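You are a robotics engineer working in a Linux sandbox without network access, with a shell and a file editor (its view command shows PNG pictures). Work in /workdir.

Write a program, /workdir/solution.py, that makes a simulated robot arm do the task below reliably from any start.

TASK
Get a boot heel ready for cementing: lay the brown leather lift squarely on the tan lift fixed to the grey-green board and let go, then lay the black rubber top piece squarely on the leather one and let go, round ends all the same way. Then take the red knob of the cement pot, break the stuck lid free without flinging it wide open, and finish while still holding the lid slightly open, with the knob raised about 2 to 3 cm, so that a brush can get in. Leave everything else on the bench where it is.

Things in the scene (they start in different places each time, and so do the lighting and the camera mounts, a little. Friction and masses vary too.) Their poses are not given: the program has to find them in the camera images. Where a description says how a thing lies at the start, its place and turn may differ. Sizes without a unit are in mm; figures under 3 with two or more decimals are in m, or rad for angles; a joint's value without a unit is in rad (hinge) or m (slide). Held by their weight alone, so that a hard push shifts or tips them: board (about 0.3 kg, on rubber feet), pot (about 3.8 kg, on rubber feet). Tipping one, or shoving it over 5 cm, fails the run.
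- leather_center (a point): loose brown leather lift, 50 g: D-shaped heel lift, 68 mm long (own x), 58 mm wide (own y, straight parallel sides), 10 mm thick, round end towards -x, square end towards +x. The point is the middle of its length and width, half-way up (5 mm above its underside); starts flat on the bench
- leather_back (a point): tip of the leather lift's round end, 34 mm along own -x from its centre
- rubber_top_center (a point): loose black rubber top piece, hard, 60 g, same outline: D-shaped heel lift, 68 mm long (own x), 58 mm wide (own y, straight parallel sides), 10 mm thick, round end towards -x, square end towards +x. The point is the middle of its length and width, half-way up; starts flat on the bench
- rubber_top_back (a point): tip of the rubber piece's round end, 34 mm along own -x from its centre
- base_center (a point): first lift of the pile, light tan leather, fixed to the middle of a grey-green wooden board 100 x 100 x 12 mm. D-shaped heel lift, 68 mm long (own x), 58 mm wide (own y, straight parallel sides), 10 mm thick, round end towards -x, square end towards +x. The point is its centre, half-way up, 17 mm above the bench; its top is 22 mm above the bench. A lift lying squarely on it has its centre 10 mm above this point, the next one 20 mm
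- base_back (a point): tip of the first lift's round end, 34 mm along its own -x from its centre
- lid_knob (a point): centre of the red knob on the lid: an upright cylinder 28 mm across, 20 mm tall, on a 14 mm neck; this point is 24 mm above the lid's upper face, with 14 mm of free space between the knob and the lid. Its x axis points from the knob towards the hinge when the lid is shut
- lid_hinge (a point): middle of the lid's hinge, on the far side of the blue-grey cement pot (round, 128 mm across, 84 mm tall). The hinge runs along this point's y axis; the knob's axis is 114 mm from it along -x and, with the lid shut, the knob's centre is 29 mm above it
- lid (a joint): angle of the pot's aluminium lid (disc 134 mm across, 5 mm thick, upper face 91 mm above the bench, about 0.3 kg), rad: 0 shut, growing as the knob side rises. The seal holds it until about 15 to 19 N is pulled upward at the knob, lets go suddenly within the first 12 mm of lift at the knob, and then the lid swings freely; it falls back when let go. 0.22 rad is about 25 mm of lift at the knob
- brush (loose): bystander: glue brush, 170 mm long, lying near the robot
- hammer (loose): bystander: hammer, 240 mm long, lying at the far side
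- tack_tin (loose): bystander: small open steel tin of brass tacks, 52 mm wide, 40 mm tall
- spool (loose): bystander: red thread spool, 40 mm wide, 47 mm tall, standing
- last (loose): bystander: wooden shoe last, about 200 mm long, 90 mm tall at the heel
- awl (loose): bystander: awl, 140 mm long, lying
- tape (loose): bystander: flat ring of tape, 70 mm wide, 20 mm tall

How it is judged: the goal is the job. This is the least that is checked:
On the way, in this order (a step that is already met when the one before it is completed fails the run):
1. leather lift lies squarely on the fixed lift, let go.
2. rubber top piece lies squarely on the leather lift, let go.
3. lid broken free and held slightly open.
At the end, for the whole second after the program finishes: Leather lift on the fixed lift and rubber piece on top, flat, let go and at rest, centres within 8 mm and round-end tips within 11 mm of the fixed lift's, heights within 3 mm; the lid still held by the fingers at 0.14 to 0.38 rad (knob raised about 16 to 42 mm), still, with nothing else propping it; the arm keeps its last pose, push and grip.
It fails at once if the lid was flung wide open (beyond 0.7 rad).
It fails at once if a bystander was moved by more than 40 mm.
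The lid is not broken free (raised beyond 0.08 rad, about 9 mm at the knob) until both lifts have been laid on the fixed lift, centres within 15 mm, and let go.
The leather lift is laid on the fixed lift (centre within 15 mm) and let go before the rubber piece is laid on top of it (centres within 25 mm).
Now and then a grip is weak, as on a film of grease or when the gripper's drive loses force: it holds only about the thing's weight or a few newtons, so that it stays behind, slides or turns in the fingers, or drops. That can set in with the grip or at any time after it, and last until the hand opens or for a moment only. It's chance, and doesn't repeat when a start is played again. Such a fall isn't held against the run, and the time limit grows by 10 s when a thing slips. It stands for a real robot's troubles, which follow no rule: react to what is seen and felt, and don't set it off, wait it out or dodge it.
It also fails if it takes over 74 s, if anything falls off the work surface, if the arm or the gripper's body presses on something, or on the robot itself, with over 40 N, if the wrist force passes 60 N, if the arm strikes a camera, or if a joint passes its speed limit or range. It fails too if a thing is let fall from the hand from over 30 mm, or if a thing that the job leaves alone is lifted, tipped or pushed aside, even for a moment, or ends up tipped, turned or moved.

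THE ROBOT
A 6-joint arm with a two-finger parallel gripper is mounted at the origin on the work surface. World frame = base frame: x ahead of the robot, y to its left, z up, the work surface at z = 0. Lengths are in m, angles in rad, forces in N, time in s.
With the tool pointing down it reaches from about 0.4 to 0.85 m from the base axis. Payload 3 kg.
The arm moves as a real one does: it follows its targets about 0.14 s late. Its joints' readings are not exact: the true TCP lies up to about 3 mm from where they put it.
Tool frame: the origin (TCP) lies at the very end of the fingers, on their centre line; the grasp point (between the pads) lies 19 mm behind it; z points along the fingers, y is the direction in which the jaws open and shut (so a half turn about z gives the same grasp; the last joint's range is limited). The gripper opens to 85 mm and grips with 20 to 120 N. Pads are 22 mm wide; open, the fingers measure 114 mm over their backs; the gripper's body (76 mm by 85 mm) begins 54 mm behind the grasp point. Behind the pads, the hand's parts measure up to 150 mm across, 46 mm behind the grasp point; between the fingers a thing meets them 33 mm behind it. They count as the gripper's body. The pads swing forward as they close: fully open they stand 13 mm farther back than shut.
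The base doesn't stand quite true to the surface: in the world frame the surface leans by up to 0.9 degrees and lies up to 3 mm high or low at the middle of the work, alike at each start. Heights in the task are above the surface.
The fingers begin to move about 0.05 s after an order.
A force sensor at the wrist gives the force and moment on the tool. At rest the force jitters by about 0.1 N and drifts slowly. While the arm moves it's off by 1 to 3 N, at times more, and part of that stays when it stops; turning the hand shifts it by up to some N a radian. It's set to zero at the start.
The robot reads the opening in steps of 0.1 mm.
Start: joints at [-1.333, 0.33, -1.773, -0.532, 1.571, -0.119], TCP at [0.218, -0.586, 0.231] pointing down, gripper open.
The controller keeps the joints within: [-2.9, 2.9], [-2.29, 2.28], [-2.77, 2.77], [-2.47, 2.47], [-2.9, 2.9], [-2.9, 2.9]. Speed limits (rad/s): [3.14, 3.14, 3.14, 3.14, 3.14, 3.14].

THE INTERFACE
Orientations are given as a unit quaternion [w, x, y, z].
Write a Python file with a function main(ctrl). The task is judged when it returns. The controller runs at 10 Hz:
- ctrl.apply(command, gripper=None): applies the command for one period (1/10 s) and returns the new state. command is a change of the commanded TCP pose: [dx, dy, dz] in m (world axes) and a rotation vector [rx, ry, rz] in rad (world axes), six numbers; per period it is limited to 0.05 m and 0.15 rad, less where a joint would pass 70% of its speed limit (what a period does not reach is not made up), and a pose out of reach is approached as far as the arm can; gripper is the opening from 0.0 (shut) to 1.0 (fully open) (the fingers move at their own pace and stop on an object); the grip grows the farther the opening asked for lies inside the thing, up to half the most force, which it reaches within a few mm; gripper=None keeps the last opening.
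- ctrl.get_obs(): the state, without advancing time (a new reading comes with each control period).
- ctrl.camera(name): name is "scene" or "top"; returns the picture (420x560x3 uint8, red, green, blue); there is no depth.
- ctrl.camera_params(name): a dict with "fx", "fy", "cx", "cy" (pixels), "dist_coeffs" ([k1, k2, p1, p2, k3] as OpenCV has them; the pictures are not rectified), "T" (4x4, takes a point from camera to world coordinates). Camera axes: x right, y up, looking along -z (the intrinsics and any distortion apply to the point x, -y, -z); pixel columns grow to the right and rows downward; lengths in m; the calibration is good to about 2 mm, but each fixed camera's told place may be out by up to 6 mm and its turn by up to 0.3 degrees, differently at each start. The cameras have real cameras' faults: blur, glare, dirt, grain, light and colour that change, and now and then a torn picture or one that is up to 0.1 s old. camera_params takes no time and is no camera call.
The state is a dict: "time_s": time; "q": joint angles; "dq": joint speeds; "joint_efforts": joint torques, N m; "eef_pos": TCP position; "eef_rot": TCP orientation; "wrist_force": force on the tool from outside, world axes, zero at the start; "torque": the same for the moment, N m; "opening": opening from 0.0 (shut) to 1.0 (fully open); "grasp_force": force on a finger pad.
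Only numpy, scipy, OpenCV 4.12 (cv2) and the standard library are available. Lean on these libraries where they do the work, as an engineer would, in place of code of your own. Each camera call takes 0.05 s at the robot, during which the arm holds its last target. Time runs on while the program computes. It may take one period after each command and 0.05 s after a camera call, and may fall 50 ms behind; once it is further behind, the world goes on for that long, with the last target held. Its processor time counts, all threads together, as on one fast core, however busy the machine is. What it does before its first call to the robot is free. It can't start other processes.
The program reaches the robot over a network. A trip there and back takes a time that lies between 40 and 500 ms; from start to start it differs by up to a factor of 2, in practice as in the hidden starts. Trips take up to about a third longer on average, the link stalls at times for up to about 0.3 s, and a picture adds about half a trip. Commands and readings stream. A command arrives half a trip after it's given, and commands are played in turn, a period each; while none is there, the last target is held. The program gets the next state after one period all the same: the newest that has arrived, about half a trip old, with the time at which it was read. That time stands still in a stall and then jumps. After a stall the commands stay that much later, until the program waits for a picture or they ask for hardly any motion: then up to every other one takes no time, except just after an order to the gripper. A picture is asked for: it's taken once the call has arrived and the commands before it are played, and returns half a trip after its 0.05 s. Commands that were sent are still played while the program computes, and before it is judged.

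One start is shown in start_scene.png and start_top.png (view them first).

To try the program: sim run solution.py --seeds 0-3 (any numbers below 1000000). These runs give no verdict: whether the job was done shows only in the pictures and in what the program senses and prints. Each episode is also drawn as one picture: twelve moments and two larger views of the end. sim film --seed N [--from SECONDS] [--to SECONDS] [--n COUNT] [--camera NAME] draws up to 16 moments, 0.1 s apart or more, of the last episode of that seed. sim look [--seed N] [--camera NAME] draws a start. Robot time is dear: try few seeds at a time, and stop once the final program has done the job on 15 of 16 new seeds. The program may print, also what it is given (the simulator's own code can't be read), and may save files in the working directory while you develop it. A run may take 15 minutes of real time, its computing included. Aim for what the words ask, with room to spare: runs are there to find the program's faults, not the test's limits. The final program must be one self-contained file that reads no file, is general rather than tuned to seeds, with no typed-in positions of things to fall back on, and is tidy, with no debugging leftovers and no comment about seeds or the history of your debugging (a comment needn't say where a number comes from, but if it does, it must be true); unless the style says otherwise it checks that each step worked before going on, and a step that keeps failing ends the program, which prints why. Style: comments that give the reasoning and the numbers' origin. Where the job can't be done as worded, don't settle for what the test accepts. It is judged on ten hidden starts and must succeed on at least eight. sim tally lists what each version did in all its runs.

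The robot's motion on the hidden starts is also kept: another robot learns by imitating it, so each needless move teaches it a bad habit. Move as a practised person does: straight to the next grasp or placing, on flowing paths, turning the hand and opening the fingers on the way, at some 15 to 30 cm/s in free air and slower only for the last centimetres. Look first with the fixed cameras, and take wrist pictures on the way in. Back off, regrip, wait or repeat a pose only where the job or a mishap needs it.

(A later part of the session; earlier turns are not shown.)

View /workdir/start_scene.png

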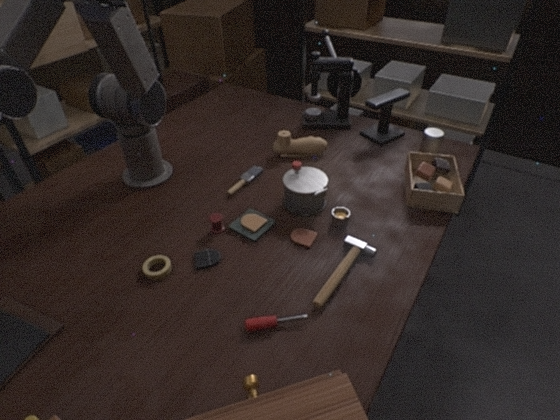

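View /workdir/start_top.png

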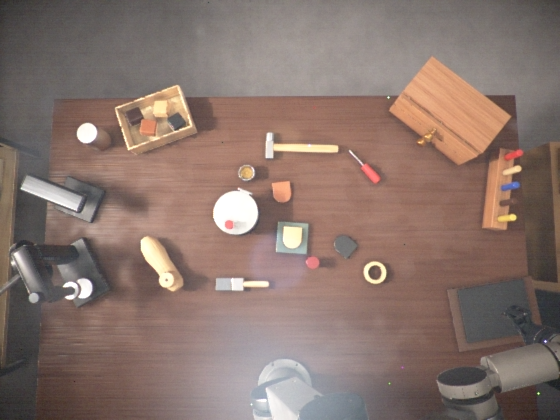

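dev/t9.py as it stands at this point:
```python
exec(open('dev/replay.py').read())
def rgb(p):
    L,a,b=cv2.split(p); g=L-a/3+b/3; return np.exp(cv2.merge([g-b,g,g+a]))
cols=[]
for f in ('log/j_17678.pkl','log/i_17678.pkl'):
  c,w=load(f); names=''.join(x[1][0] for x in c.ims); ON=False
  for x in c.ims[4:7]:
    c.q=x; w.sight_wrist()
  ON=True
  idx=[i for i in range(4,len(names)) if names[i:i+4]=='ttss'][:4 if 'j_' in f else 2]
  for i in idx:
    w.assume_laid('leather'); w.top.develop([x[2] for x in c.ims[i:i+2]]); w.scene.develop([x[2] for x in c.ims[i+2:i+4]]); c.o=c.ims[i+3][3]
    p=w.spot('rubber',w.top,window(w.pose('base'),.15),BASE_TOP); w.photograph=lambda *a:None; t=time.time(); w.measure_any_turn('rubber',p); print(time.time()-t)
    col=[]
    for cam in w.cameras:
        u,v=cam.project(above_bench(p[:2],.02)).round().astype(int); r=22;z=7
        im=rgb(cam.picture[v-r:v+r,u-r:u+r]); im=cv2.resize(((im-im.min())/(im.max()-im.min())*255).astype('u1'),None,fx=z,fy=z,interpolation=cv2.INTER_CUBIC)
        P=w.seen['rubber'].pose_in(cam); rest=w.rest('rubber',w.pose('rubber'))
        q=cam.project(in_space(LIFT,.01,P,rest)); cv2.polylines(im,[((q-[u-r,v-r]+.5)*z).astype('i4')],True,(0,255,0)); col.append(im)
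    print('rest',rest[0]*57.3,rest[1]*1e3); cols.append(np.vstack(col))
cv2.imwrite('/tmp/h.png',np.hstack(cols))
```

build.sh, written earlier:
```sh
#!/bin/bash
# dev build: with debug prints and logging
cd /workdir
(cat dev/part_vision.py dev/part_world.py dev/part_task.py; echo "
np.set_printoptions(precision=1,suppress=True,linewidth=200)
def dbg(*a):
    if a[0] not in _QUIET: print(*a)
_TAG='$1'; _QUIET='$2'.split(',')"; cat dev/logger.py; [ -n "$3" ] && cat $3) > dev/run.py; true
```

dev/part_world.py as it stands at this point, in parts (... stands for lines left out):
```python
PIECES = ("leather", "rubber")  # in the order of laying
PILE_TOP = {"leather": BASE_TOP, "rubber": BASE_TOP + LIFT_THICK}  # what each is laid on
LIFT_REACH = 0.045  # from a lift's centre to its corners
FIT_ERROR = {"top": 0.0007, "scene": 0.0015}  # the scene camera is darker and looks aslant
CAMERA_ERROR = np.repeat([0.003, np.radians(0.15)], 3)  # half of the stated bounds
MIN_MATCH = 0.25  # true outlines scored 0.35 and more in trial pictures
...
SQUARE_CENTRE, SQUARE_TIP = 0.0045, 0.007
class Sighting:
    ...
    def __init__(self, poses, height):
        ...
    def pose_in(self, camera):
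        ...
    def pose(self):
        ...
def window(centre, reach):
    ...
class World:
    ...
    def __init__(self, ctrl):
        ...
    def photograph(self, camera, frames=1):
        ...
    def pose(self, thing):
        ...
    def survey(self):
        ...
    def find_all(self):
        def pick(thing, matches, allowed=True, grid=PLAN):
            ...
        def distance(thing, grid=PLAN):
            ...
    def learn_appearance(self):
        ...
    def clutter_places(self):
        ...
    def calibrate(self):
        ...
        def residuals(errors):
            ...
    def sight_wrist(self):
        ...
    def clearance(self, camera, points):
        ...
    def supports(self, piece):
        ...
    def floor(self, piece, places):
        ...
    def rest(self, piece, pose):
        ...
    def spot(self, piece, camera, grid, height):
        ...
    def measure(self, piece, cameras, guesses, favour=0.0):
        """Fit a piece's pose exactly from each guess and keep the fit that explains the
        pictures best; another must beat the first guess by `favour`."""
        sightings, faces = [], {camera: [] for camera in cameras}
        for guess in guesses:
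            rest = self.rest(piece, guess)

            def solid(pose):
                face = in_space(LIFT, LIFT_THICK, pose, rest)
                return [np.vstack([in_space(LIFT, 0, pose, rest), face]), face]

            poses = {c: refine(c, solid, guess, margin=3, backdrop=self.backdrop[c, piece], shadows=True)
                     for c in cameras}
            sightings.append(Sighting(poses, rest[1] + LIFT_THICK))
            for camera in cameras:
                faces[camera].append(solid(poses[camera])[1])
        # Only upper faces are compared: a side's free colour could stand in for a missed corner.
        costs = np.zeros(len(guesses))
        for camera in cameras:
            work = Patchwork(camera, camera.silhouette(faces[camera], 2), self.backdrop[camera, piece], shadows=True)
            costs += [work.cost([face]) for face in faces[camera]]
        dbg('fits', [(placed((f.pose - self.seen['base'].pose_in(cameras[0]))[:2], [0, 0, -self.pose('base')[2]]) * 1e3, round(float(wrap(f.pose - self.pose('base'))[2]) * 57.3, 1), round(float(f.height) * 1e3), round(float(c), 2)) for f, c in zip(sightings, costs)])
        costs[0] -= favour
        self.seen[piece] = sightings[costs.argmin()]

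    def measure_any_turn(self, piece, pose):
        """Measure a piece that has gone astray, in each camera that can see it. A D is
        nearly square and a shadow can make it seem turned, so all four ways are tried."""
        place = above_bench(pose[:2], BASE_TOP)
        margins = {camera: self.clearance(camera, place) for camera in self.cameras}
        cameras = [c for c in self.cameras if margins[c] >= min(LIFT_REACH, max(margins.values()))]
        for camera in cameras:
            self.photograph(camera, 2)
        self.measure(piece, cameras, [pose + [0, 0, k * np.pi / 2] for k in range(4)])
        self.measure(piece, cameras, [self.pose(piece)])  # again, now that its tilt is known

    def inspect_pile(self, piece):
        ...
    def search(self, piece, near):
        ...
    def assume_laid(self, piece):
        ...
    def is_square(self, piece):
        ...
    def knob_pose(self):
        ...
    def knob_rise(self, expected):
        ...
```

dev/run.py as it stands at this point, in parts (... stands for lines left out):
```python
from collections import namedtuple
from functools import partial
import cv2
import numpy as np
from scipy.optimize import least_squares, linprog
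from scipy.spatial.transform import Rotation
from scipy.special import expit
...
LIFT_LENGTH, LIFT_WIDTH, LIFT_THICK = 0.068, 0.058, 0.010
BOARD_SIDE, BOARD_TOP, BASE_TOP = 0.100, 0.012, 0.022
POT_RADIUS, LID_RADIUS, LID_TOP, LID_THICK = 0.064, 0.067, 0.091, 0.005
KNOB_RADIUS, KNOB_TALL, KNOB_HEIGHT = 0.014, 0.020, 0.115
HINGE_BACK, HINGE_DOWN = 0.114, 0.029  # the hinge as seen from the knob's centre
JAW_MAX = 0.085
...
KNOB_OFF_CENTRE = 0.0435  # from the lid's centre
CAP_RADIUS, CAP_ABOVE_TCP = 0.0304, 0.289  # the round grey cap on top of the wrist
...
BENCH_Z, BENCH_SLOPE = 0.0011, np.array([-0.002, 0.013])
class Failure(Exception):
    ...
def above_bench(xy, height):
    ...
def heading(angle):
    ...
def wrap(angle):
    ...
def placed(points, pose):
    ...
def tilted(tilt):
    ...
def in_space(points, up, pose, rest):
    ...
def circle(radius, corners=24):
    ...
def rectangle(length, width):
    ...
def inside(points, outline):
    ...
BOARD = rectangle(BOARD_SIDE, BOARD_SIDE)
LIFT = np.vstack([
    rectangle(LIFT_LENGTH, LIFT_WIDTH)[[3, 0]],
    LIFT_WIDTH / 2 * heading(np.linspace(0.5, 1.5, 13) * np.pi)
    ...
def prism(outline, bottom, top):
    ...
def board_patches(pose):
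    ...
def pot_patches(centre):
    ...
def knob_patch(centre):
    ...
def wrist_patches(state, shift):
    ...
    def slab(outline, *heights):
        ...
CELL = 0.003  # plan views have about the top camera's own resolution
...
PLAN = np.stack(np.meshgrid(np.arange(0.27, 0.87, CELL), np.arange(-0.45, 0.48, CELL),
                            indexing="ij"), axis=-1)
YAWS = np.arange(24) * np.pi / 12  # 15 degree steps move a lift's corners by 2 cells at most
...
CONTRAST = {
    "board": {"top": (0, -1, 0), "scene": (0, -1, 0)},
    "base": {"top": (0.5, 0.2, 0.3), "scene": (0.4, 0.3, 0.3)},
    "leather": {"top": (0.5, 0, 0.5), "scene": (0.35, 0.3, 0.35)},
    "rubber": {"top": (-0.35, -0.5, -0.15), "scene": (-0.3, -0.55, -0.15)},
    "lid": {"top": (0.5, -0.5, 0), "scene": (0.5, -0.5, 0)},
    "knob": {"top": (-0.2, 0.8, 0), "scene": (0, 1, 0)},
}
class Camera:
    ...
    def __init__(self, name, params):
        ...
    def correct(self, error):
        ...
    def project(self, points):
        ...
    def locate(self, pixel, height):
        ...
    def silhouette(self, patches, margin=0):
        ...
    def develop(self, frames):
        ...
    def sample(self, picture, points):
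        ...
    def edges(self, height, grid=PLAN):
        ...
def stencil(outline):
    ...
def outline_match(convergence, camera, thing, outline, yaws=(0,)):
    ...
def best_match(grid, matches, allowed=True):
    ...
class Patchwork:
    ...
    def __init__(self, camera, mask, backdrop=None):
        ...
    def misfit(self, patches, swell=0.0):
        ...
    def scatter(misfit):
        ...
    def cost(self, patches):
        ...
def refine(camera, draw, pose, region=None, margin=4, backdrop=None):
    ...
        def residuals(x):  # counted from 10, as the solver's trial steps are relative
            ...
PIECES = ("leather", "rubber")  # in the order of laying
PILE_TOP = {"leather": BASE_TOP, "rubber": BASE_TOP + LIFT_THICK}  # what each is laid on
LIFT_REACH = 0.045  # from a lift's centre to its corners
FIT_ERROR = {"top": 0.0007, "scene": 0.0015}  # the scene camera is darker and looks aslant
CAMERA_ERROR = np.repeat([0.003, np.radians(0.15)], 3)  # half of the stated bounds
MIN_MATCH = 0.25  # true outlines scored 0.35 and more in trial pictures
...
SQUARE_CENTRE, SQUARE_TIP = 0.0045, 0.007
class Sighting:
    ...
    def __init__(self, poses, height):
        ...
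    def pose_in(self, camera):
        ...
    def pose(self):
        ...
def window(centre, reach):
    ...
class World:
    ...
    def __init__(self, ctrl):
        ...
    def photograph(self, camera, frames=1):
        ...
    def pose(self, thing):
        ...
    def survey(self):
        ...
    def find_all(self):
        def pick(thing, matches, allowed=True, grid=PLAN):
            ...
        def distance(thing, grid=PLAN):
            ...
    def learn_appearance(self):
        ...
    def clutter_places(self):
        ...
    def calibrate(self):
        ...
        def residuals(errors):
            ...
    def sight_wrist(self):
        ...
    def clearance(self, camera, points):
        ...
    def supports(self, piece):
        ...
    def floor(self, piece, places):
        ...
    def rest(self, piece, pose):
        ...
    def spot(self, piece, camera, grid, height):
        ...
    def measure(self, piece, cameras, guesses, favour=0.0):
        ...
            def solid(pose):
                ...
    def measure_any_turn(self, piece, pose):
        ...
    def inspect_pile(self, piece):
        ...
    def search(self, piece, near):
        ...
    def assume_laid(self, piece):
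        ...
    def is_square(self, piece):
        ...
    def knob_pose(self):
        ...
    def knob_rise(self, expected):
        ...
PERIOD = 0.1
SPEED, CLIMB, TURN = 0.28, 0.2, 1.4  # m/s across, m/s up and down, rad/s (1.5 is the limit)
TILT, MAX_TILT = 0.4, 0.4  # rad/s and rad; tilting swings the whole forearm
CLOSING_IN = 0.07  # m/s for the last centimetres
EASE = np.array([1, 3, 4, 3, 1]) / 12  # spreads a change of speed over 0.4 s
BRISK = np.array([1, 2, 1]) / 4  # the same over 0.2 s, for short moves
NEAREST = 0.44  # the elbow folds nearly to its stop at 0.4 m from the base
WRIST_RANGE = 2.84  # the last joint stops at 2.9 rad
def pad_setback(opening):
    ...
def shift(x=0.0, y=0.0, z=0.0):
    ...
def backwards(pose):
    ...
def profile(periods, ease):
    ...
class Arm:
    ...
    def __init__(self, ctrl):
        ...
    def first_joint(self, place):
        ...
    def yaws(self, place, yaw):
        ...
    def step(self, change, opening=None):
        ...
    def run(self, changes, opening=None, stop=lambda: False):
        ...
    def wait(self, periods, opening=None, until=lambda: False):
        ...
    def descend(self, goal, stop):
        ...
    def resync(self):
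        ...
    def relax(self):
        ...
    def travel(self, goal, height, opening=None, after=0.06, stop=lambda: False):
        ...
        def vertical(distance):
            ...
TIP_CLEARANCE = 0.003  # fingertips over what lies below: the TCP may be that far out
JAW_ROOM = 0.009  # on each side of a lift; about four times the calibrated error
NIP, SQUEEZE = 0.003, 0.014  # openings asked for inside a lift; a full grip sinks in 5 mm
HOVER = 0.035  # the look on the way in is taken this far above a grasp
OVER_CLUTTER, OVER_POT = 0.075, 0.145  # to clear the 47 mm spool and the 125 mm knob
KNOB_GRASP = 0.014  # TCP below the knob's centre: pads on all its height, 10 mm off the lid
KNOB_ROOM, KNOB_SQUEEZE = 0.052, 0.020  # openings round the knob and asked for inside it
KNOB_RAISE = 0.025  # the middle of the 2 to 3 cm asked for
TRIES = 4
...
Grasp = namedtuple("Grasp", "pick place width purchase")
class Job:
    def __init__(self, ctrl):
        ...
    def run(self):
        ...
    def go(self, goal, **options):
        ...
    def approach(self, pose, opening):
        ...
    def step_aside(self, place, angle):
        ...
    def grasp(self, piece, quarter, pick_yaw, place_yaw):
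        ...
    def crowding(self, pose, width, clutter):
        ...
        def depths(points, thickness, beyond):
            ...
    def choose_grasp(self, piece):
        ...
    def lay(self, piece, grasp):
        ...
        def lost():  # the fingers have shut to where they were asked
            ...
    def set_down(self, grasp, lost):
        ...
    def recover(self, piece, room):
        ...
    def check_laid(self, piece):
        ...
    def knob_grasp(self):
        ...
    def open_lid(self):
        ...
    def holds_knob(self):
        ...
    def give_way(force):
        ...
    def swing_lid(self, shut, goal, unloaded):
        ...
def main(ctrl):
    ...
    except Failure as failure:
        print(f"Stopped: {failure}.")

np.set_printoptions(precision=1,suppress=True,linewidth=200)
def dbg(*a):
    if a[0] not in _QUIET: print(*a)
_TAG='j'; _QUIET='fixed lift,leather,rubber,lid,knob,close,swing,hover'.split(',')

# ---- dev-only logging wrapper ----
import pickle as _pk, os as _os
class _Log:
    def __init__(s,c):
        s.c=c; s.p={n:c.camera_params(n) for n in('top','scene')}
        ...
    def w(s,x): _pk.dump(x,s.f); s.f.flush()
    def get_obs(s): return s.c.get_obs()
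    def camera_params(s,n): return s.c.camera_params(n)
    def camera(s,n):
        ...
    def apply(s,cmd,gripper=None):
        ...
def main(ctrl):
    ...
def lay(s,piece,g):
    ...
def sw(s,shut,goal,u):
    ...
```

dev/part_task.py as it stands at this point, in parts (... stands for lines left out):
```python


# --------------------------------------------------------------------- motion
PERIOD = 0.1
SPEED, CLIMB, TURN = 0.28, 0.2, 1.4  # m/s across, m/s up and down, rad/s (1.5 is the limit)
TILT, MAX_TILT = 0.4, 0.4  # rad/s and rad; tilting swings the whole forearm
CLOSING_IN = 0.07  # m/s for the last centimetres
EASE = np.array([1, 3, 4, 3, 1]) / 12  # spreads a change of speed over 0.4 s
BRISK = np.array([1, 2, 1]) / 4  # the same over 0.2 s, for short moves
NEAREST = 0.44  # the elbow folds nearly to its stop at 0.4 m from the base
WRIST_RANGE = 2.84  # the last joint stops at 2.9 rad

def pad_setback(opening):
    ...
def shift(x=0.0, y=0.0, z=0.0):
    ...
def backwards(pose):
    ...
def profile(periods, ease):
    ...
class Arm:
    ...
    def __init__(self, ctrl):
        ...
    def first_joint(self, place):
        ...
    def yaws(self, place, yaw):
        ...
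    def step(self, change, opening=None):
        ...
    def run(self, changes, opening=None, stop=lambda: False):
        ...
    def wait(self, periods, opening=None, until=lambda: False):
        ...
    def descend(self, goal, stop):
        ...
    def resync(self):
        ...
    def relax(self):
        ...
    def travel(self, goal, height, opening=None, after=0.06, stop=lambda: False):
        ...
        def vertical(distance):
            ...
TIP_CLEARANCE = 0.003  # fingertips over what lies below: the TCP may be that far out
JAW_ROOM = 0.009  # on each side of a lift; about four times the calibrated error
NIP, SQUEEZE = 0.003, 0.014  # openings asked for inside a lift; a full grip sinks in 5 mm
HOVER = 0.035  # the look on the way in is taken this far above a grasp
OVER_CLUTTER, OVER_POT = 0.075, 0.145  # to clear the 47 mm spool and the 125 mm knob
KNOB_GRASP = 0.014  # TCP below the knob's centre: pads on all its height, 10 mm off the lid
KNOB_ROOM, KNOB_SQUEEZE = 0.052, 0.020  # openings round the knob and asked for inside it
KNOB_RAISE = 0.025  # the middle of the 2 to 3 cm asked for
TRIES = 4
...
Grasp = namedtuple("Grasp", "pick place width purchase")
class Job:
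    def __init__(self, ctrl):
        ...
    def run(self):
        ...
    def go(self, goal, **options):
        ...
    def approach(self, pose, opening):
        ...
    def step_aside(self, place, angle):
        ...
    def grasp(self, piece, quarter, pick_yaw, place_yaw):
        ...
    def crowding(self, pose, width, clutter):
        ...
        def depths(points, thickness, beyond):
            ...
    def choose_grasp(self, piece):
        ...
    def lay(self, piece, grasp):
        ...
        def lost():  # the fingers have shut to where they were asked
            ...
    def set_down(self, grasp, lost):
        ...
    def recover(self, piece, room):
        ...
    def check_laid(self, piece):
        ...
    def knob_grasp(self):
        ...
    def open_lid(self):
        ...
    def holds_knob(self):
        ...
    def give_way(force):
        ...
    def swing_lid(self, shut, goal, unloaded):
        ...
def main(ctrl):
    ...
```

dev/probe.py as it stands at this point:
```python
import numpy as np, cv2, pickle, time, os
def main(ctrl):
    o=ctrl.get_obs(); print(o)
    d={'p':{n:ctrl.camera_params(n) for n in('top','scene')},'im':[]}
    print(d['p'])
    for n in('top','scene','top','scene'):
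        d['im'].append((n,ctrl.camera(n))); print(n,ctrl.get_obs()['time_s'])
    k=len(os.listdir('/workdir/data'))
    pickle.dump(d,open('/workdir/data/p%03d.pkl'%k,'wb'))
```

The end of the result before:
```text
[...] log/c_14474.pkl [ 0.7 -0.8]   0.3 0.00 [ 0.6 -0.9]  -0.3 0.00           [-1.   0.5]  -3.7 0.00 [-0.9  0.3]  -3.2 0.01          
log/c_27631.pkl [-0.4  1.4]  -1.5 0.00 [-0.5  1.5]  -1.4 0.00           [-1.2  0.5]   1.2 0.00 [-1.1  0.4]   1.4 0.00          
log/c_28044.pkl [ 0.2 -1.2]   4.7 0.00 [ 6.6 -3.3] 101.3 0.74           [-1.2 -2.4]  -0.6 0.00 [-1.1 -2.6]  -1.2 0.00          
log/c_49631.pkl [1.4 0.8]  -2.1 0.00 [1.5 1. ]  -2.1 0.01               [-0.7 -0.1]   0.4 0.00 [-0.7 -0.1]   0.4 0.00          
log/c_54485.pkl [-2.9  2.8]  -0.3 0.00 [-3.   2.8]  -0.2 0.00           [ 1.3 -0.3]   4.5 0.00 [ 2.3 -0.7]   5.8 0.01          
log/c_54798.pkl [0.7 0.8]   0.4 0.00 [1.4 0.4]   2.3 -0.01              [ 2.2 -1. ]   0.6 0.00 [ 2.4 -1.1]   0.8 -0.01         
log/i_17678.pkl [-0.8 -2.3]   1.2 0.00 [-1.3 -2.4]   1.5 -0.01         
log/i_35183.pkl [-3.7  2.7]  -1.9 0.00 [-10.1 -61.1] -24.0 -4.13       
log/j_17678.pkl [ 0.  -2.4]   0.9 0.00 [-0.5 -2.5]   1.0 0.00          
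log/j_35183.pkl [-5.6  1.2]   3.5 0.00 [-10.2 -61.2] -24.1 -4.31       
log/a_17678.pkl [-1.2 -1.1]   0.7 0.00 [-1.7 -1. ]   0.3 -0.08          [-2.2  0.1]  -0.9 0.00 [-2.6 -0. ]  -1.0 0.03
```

```bash
cd /workdir; sed -i 's|k \* np.pi / 2\] for k in range(4)|turn] for turn in YAWS[::3]|; s/so all four ways are tried/so it is tried eight ways round/' dev/part_world.py; OMP_NUM_THREADS=1 python3 dev/t9.py | grep -v spot | cut -c1-420; echo;  sed -i 's/shadows=True/shadows=False/' dev/part_world.py; OMP_NUM_THREADS=1 python3 dev/t9.py | grep -v spot | cut -c1-420
```

```text
    fits [(array([  1.2, -51.3]), -174.2, 26, -51.46), (array([ -1.4, -52.9]), -129.2, 30, -51.74), (array([ -1.4, -51.5]), -112.0, 28, -51.72), (array([  0.9, -51.5]), -67.4, 30, -50.89), (array([ -6.4, -54.3]), 20.4, 26, -52.1), (array([ -8.4, -54.9]), 20.0, 26, -52.07), (array([ -3.4, -53.9]), 91.0, 28, -51.08), (array([ -1.6, -53.8]), 96.2, 25, -51.1)]
    fits [(array([ -6.2, -54.6]), 20.0, 26, -52.64)]
1.2611732482910156
rest [27.8  7.7] 15.602131782927462
    fits [(array([  7.6, -51.6]), -163.4, 26, -51.46), (array([  4.5, -53.2]), -139.4, 29, -51.68), (array([  4.9, -52.3]), -129.5, 27, -51.6), (array([  8.2, -51.7]), -70.0, 29, -50.73), (array([ -0.4, -54.5]), 20.8, 26, -52.23), (array([ -1.9, -55.3]), 24.1, 26, -52.24), (array([  5.2, -54.9]), 105.6, 26, -51.15), (array([  6.1, -54.8]), 104.3, 25, -51.11)]
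    fits [(array([ -0. , -55.1]), 23.7, 26, -52.64)]
1.1826715469360352
rest [27.4  9.6] 15.602131782927462
    fits [(array([ -9.1, -53.3]), -154.0, 26, -51.71), (array([ -9. , -54.3]), -143.9, 29, -51.61), (array([ -8.1, -53.6]), -135.9, 28, -51.57), (array([ -4.4, -52.9]), -86.1, 29, -51.27), (array([-13.3, -54.7]), 0.5, 26, -50.98), (array([-12.8, -56.8]), 29.5, 26, -51.62), (array([-10.4, -56.2]), 77.5, 28, -50.68), (array([ -3.8, -58.2]), 124.0, 25, -50.93)]
    fits [(array([ -9. , -54.3]), -152.6, 29, -51.81)]
1.3399417400360107
rest [25.   7.3] 18.93381403378854
    fits [(array([ -9. , -56.3]), -160.0, 19, -51.49), (array([-10.7, -56.3]), -149.9, 29, -51.9), (array([ -9.9, -55.3]), -94.7, 27, -51.17), (array([-10.1, -55.2]), -73.9, 29, -51.16), (array([-14.3, -58. ]), 4.7, 20, -51.11), (array([-14.6, -58.6]), 27.0, 25, -52.09), (array([-12.8, -58.3]), 78.6, 26, -51.03), (array([ -8.2, -60.1]), 119.3, 25, -51.0)]
    fits [(array([-14.1, -58.7]), 25.5, 25, -52.97)]
1.1459403038024902
rest [27.  3.] 15.176544872874652
    fits [(array([  3.3, -53.7]), -174.9, 20, -51.34), (array([ -3.1, -54.3]), -133.0, 29, -51.67), (array([ -2.7, -53.4]), -124.6, 27, -51.56), (array([  0.6, -53.3]), -75.5, 29, -51.22), (array([ -7.9, -55. ]), 14.8, 26, -52.07), (array([ -9.1, -55.8]), 17.1, 26, -52.02), (array([ -3.5, -55.2]), 88.5, 26, -51.08), (array([ -0.1, -58.2]), 133.1, 25, -51.17)]
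    fits [(array([ -6.7, -55.6]), 18.0, 26, -52.63)]
1.1664531230926514
rest [28.   6.7] 15.602131782927462
    fits [(array([  5. , -54.2]), 179.3, 26, -51.86), (array([  3.5, -55.2]), -137.7, 29, -51.66), (array([  4.7, -53.8]), -102.9, 28, -51.82), (array([  4.8, -54.6]), -73.1, 29, -50.98), (array([  0.6, -55.2]), 11.3, 26, -52.4), (array([ -2.2, -56.4]), 15.2, 26, -52.43), (array([  5.2, -56. ]), 94.9, 26, -51.76), (array([  6.6, -59. ]), 120.8, 25, -51.73)]
    fits [(array([  0.6, -55.9]), 13.3, 26, -52.87)]
1.0016021728515625
rest [28.4  4.2] 15.602131782927462

    fits [(array([ -2.7, -51.2]), 179.8, 26, -36.52), (array([ -2.7, -52. ]), -135.9, 30, -36.65), (array([ -3. , -51.2]), -115.6, 28, -36.6), (array([ -1.3, -51. ]), -65.1, 30, -35.85), (array([ -6.2, -53.1]), 15.4, 26, -36.28), (array([ -8.7, -53.9]), 19.6, 26, -36.98), (array([ -4.7, -53.8]), 93.0, 28, -36.04), (array([ -1.8, -54.4]), 101.5, 25, -35.97)]
    fits [(array([ -6. , -53.4]), 20.3, 26, -38.21)]
1.0139734745025635
rest [27.8  7.9] 15.602131782927462
    fits [(array([  4.3, -51.7]), -169.6, 26, -36.58), (array([  3.4, -52.5]), -142.5, 29, -36.59), (array([  2.9, -52.2]), -132.1, 27, -36.46), (array([  5.2, -51.2]), -70.4, 29, -35.54), (array([ -0.4, -53.5]), 22.4, 26, -37.57), (array([ -2.5, -53.8]), 20.5, 26, -37.38), (array([  5.2, -55.1]), 108.0, 26, -36.14), (array([  6.4, -54.8]), 108.4, 25, -36.12)]
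    fits [(array([ -0.1, -53.5]), 22.0, 26, -38.06)]
1.2264158725738525
rest [27.6  8.8] 15.602131782927462
    fits [(array([-11.3, -53.7]), 173.1, 26, -36.57), (array([-10.3, -54.6]), -141.8, 29, -36.44), (array([ -8.8, -52.3]), -80.5, 28, -36.0), (array([ -7.5, -52.2]), -79.8, 29, -36.34), (array([-13.4, -55.2]), 15.5, 26, -36.28), (array([-14.8, -56.2]), 22.8, 26, -36.57), (array([-13.1, -55.8]), 81.5, 28, -35.58), (array([ -6.7, -56.1]), 107.7, 25, -35.58)]
    fits [(array([-13.4, -56. ]), 23.3, 26, -38.19)]
1.0915827751159668
rest [27.4  9.4] 15.602131782927462
    fits [(array([-11.3, -56.6]), 170.3, 19, -36.46), (array([-12.6, -57.1]), -142.4, 29, -36.69), (array([-11.6, -54.5]), -73.8, 27, -36.32), (array([-11.4, -54.6]), -70.3, 29, -36.29), (array([-14.8, -58.3]), 15.3, 20, -36.47), (array([-16.5, -58.3]), 21.1, 25, -37.18), (array([-14.3, -58. ]), 79.8, 26, -35.96), (array([ -8.6, -59.6]), 114.1, 25, -35.82)]
    fits [(array([-14.9, -58.3]), 20.7, 25, -38.48)]
1.0978093147277832
rest [27.2  0.6] 15.176544872874652
    fits [(array([ -0.9, -53. ]), 179.4, 20, -36.49), (array([ -3.9, -53.4]), -136.3, 29, -36.6), (array([ -3.6, -52.8]), -124.3, 27, -36.06), (array([ -0.9, -52.2]), -72.1, 29, -35.87), (array([ -6.6, -53.7]), 16.2, 26, -36.53), (array([ -9. , -54.2]), 15.8, 26, -37.01), (array([ -4.7, -55. ]), 89.1, 26, -36.01), (array([  0.9, -53.8]), 132.1, 25, -35.84)]
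    fits [(array([ -6. , -54.1]), 18.5, 26, -38.11)]
1.1080000400543213
rest [28.  7.] 15.602131782927462
    fits [(array([  3.9, -53.9]), 178.3, 26, -36.96), (array([  3.2, -55.1]), -140.8, 29, -36.52), (array([  3.9, -53.6]), -104.5, 28, -36.86), (array([  4.1, -54.2]), -67.3, 29, -35.78), (array([ -0.5, -55.3]), 16.4, 26, -37.65), (array([ -2.6, -55.6]), 13.5, 26, -37.49), (array([  3.2, -56.4]), 95.6, 26, -36.68), (array([  4.4, -56.6]), 97.5, 25, -36.58)]
    fits [(array([  0.2, -55.6]), 15.9, 26, -38.56)]
1.2943334579467773
rest [28.2  5.6] 15.602131782927462
```

```bash
cd /workdir; cp /tmp/pv.bak dev/part_vision.py; cp /tmp/pw.bak dev/part_world.py;  sed -i 's|k \* np.pi / 2\] for k in range(4)|turn] for turn in YAWS[::3]|; s/so all four ways are tried/so it is tried eight ways round/' dev/part_world.py; sed -i 's/^TRIES = 4/TRIES = 5  # a repeated try takes about 8 s, so five fit into the time allowed/; s/MAX_TILT = 0.4, 0.4 /MAX_TILT = 0.4, 0.5 /' dev/part_task.py
sed -i "s|k=len(os.listdir('/workdir/data'))|k=int(d['p']['top']['T'][0,3]*1e6)%100000|; s|data/p%03d|data/q%05d|" dev/probe.py; sim run dev/probe.py --seeds 100-135 | tail -1; OMP_NUM_THREADS=1 python3 dev/v6.py 'data/q*.pkl'; dev/build.sh k "fixed lift,leather,rubber,lid,knob,close,swing,hover" dev/inject1.py; sim run dev/run.py --seeds 1 | cut -c1-200
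```

View /tmp/h.png

```text
36 run
data/q19155.pkl 1.00 [0.77, 0.69, 0.35, 0.48, 0.89] [([ 1. ,  0.7, -0.1]), ([0.7, 0.8, 0. ]), ([ 0.1,  2.2, -0.8]), ([-2.6, -3.6, -0.5])] 44.5
data/q19332.pkl 0.90 [0.64, 0.72, 0.52, 0.65, 0.86] [([ 0.6, -0.8,  0.2]), ([-0.2, -1. ,  0. ]), ([ 0.3,  0.1, -1. ]), ([-1. ,  0.9, -3.7])] 44.6
data/q21104.pkl 0.96 [0.73, 0.33, 0.38, 0.85, 0.87] [([-0.7,  0.5, -0.2]), ([0.3, 0.9, 0. ]), ([-0.8,  0.1, -0. ]), ([ 0.7, -2.1,  1.3])] 41.1
data/q21602.pkl 1.02 [0.83, 0.56, 0.53, 0.76, 0.92] [([-0.9, -0.1, -0. ]), ([ 1.4, -2. ,  0. ]), ([-0.1,  0.3, -0.1]), ([-1.2,  1.7, -2. ])] 44.3
data/q21981.pkl 1.06 [0.7, 0.69, 0.34, 0.52, 0.92] [([0.6, 0.4, 0. ]), ([-0.2, -1.4,  0. ]), ([ 0.6, -0.1, -1.5]), ([-1.2,  2.3,  1.3])] 43.7
data/q22108.pkl 1.19 [0.91, 0.76, 0.5, 0.7, 0.89] [([-0.2, -0.6, -0.2]), ([ 0.4, -0.5,  0. ]), ([ 0.5, -0.1, -0.2]), ([-1.9,  1.3,  2.5])] 44.7
data/q23644.pkl 1.19 [0.76, 0.56, 0.47, 0.53, 0.65] [([ 0.3,  0.7, -0.5]), ([ 1.1, -1.4,  0. ]), ([ 0.4,  0.1, -0.4]), ([-0.6,  2. ,  0.4])] 41.1
data/q25067.pkl 1.21 [0.81, 0.52, 0.51, 0.71, 0.89] [([-0.5,  1.2, -0.8]), ([ 0.5, -0.6,  0. ]), ([ 1.1, -1.1, -1.2]), ([-1. ,  0.3, -0.5])] 44.5
data/q27512.pkl 1.21 [0.71, 0.68, 0.41, 0.7, 0.86] [([ 0.9,  0.2, -0.2]), ([ 0.6, -0.9,  0. ]), ([0.7, 0.8, 0.3]), ([-1.2,  0.3, -1.2])] 44.4
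data/q27906.pkl 1.16 [0.77, 0.72, 0.37, 0.66, 0.8] [([ 0.6, -0.3, -0.4]), ([ 0.3, -1.4,  0. ]), ([ 1.1, -0.1, -1. ]), ([-1.8,  2.4,  2.5])] 42.6
data/q28938.pkl 1.20 [0.9, 0.46, 0.6, 0.75, 0.92] [([-0.1,  0.3, -0.2]), ([0.1, 0.1, 0. ]), ([ 0.5,  1.7, -0.6]), ([-0.6, -2.1,  3.8])] 43.1
data/q29015.pkl 1.01 [0.82, 0.66, 0.55, 0.84, 0.88] [([ 1.2, -0.2, -0.4]), ([-0.6, -0.8,  0. ]), ([0.1, 0.1, 0.6]), ([0.2, 1.3, 1.6])] 43.4
data/q29634.pkl 1.15 [0.63, 0.72, 0.49, 0.7, 0.88] [([ 1.2,  0.5, -0.6]), ([ 0.6, -1.6,  0. ]), ([-0.1, -0.2, -0.9]), ([-1.4,  2.3, -1.9])] 44.3
data/q29776.pkl 1.09 [0.81, 0.63, 0.47, 0.75, 0.94] [([-0.2,  0.5, -0.4]), ([ 0.1, -1. ,  0. ]), ([ 0.5, -0.4, -0.8]), ([-1.3,  0.2,  2. ])] 42.9
data/q31620.pkl 1.05 [0.83, 0.63, 0.55, 0.76, 0.87] [([ 0.1, -0.3,  0.4]), ([-1.1,  0.2,  0. ]), ([-0. , -0. ,  0.1]), ([-0.5,  0.2,  2.3])] 42.4
data/q32666.pkl 1.15 [0.87, 0.63, 0.54, 0.79, 0.92] [([-0. ,  0.3, -0.4]), ([ 0., -1.,  0.]), ([0.5, 1.4, 0.2]), ([-0.6, -0.7, -1.3])] 41.4
data/q32835.pkl 1.42 [0.71, 0.64, 0.54, 0.54, 0.55] [([ 0.2, -0.2, -0.2]), ([ 4. , 10.9,  0. ]), ([-0.5, -4.2, -0.9]), ([-3.1, -3.2, -0.9])] 63.1
data/q32855.pkl 1.26 [0.67, 0.63, 0.59, 0.82, 0.9] [([ 0.9,  0.8, -0. ]), ([0.1, 0.1, 0. ]), ([ 0.8, -0.1,  0.1]), ([-1.4, -0.2,  0.3])] 41.1
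data/q34473.pkl 1.14 [0.64, 0.6, 0.49, 0.79, 0.89] [([-0.3,  0.5, -0. ]), ([ 0. , -1.4,  0. ]), ([ 0.6, -0. , -0.5]), ([-0.5, -0.1, -0.4])] 39.8
data/q34538.pkl 1.12 [0.75, 0.69, 0.5, 0.61, 0.89] [([ 1. ,  0.1, -0.2]), ([-1.9, -1.2,  0. ]), ([ 1.8, -0. ,  0.7]), ([-0.6,  1.7, -9.1])] 45.7
data/q35783.pkl 1.11 [0.86, 0.65, 0.53, 0.71, 0.93] [([ 0.7, -0.1, -0.4]), ([ 1.2, -2.5,  0. ]), ([-0.9,  1.7, -1.3]), ([-1.2,  0.9,  1.3])] 42.1
data/q37699.pkl 1.14 [0.89, 0.71, 0.38, 0.5, 0.9] [([ 0.4,  0. , -0.1]), ([1.1, 0.4, 0. ]), ([ 0.8, -1.9,  0.8]), ([-1.8,  1.7, -2. ])] 44.9
data/q38301.pkl 1.13 [0.74, 0.62, 0.4, 0.8, 0.9] [([-0. ,  1.3, -0.1]), ([ 0., -1.,  0.]), ([0.5, 0.6, 0.9]), ([-0.4,  0.8, -0.2])] 43.1
data/q40032.pkl 1.04 [0.77, 0.62, 0.54, 0.74, 0.86] [([-0. ,  0.6,  0.1]), ([-0.5, -0.3,  0. ]), ([1. , 0.3, 1.1]), ([-0.5, -0.9,  0.2])] 44.1
data/q40177.pkl 1.18 [0.74, 0.54, 0.42, 0.66, 0.87] [([ 0.4,  0.3, -0.4]), ([-0.8, -0.3,  0. ]), ([1.2, 0.2, 0.5]), ([-0.8, -0.5, -0.7])] 43.4
data/q43566.pkl 1.18 [0.74, 0.5, 0.4, 0.82, 0.93] [([ 0.4,  0.6, -0.2]), ([ 1. , -1.4,  0. ]), ([-0.2,  0.4, -0.4]), ([-1. ,  1.3, -0.7])] 42.3
data/q44782.pkl 1.18 [0.78, 0.61, 0.31, 0.65, 0.86] [([ 0.7, -0.9,  0. ]), ([ 0.5, -1.1,  0. ]), ([ 0.1, -0.7,  0.4]), ([-2.3,  2. , -0.4])] 42.9
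data/q45525.pkl 1.12 [0.9, 0.75, 0.52, 0.71, 0.8] [([1. , 0.1, 0.5]), ([-0.5,  0.5,  0. ]), ([ 0.7,  0.3, -0.1]), ([-0.8, -1.5,  1.6])] 44.9
data/q51261.pkl 1.18 [0.81, 0.68, 0.53, 0.76, 0.89] [([ 0.5, -0.4,  0.2]), ([-0.6,  0.2,  0. ]), ([ 1.4, -0.4,  0.5]), ([-2.3,  0.9,  3.8])] 45.2
data/q54482.pkl 1.10 [0.61, 0.74, 0.37, 0.51, 0.7] [([-0.2,  1.3, -0.5]), ([ 1.2, -0.8,  0. ]), ([-0.5,  1. , -0.1]), ([-0.1, -0.5, -1.9])] 41.1
data/q54521.pkl 1.28 [0.71, 0.64, 0.57, 0.62, 0.82] [([ 1. , -1.5, -0.4]), ([-1.1, -0.6,  0. ]), ([ 0.9, -1. , -0.8]), ([-1.2,  2. ,  0.1])] 44.0
data/q54884.pkl 1.12 [0.7, 0.54, 0.52, 0.57, 0.88] [([ 0.1,  0.6, -0.4]), ([ 0.1, -0.8,  0. ]), ([ 0.3, -0.7, -0.2]), ([-0.9,  1.6,  3.5])] 43.4
data/q56340.pkl 1.12 [0.84, 0.66, 0.59, 0.85, 0.93] [([-1. ,  0.6, -0.1]), ([ 0.3, -0.9,  0. ]), ([ 0.1,  0.3, -0.4]), ([ 0.7, -0.7, -2.4])] 42.5
data/q56396.pkl 1.09 [0.74, 0.62, 0.41, 0.62, 0.81] [([ 1.5, -2.1,  0. ]), ([0., 0., 0.]), ([ 0.5, -1. , -0.3]), ([-2.2,  3.3,  7.6])] 45.4
data/q56461.pkl 1.03 [0.86, 0.68, 0.64, 0.75, 0.89] [([-0.7,  1. , -0.3]), ([ 0.5, -0.6,  0. ]), ([ 1.3, -2.3,  2.3]), ([-1.4,  2.5,  1.2])] 43.5
data/q59735.pkl 1.12 [0.72, 0.63, 0.65, 0.69, 0.81] [([ 0.6, -1.6, -0.7]), ([0.3, 0.1, 0. ]), ([ 0.9, -0.3, -1.8]), ([-0.8,  1. ,  1.4])] 44.6
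seed 1: ran (36.74 s, 2.19 s of it while the program computed)
  peaks (forces smoothed over 0.04 s; joint_speed as a share of its limit): {'wrist_N': 26.48, 'joint_speed': 0.47}
  printed:
    log /workdir/log/k_17678
    options [(1.1, 0), (1.7, 2), (4.5, 3), (6.2, 1)]
    cap [0.1 3.1] 1.0
    INJECT leather [0.006, -0.004, 0, 0.1]
    grip leather 55.6 33.0 [-0.9  1.8  6.5] [ 0.5 -0.3  1. ] 5.6917
    set down 0.5 [-0.5 -0.9 -0.5 -0.  -0.5 -0.1 -0.3 -0.4 -0.3  2. ] [-3.4  2.2  7.3] [ 0.4 -0.3  2. ] 8.4917
    options [(2.2, 0), (4.5, 2), (5.1, 1), (7.3, 3)]
    cap [ 2.2 -1. ] 0.88
    spot leather top 0.76 [696. -12.  15.]
    fits [(array([-0. , -2.3]), 0.8, 32, -19.69), (array([-0.3, -2.5]), 1.0, 32, -19.67)]
    INJECT rubber [0.01, -0.05, 0, 0.5]
    grip rubber 56.0 47.7 [-8.5 -0.3 16.5] [-0.2 -0.3  0.8] 12.375
    set down -0.5 [-0.4 -0.8 -0.6 -0.7 -0.8 -0.7 -0.5 -0.8 -0.8 -1.  -0.8  1.6] [-2.9  1.6  4.5] [ 0.2 -0.3  1.9] 16.075
    cap [ 0.4 -0.4] 1.19
    spot rubber top 0.45 [705. -60. 195.]
    fits [(array([-1.6, -0.5]), 2.4, 42, -15.82), (array([ -2.8, -51.7]), 175.0, 28, -16.68)]
    fits [(array([ -2.1, -52. ]), 178.4, 28, -36.81), (array([ -3.7, -53. ]), -138.3, 31, -36.79), (array([ -3.3, -52.4]), -125.8, 29, -36.72), (array([ -0.3, -52.2]), -70.3, 31, -36.02), (array([ -6.
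    fits [(array([ -8.8, -53.8]), 18.2, 27, -37.79)]
    The rubber piece is not square; laying it again.
    options [(15.2, 3), (16.5, 1), (25.2, 0), (26.2, 2)]
    grip rubber 65.5 24.8 [-1.3 -1.4  4.9] [ 0.2 -0.7  0.9] 24.5167
    set down 1.5 [-0.2 -0.9 -0.4 -0.6 -0.7 -0.6 -0.5  2. ] [-0.7  1.4  3.6] [ 0.1 -0.2  2.5] 27.7083
    cap [-0.6 -0.5] 1.16
    spot rubber top 0.68 [690. -12.  30.]
    fits [(array([-3.2, -0.9]), 3.1, 42, -19.15), (array([-4. , -0.8]), 3.8, 42, -19.17)]
    lidfit 24.179203061806664 0.07 1.4
    raised 27.782701025306793 27.718686694029536 25.86826697892272 [  5.6  -0.5 -10.7] 35.4167
    Done: both lifts lie on the pile and the lid is held ajar.
seed 1 drawn, picture: /workdir/pics/film_85_1.png
1 run
```

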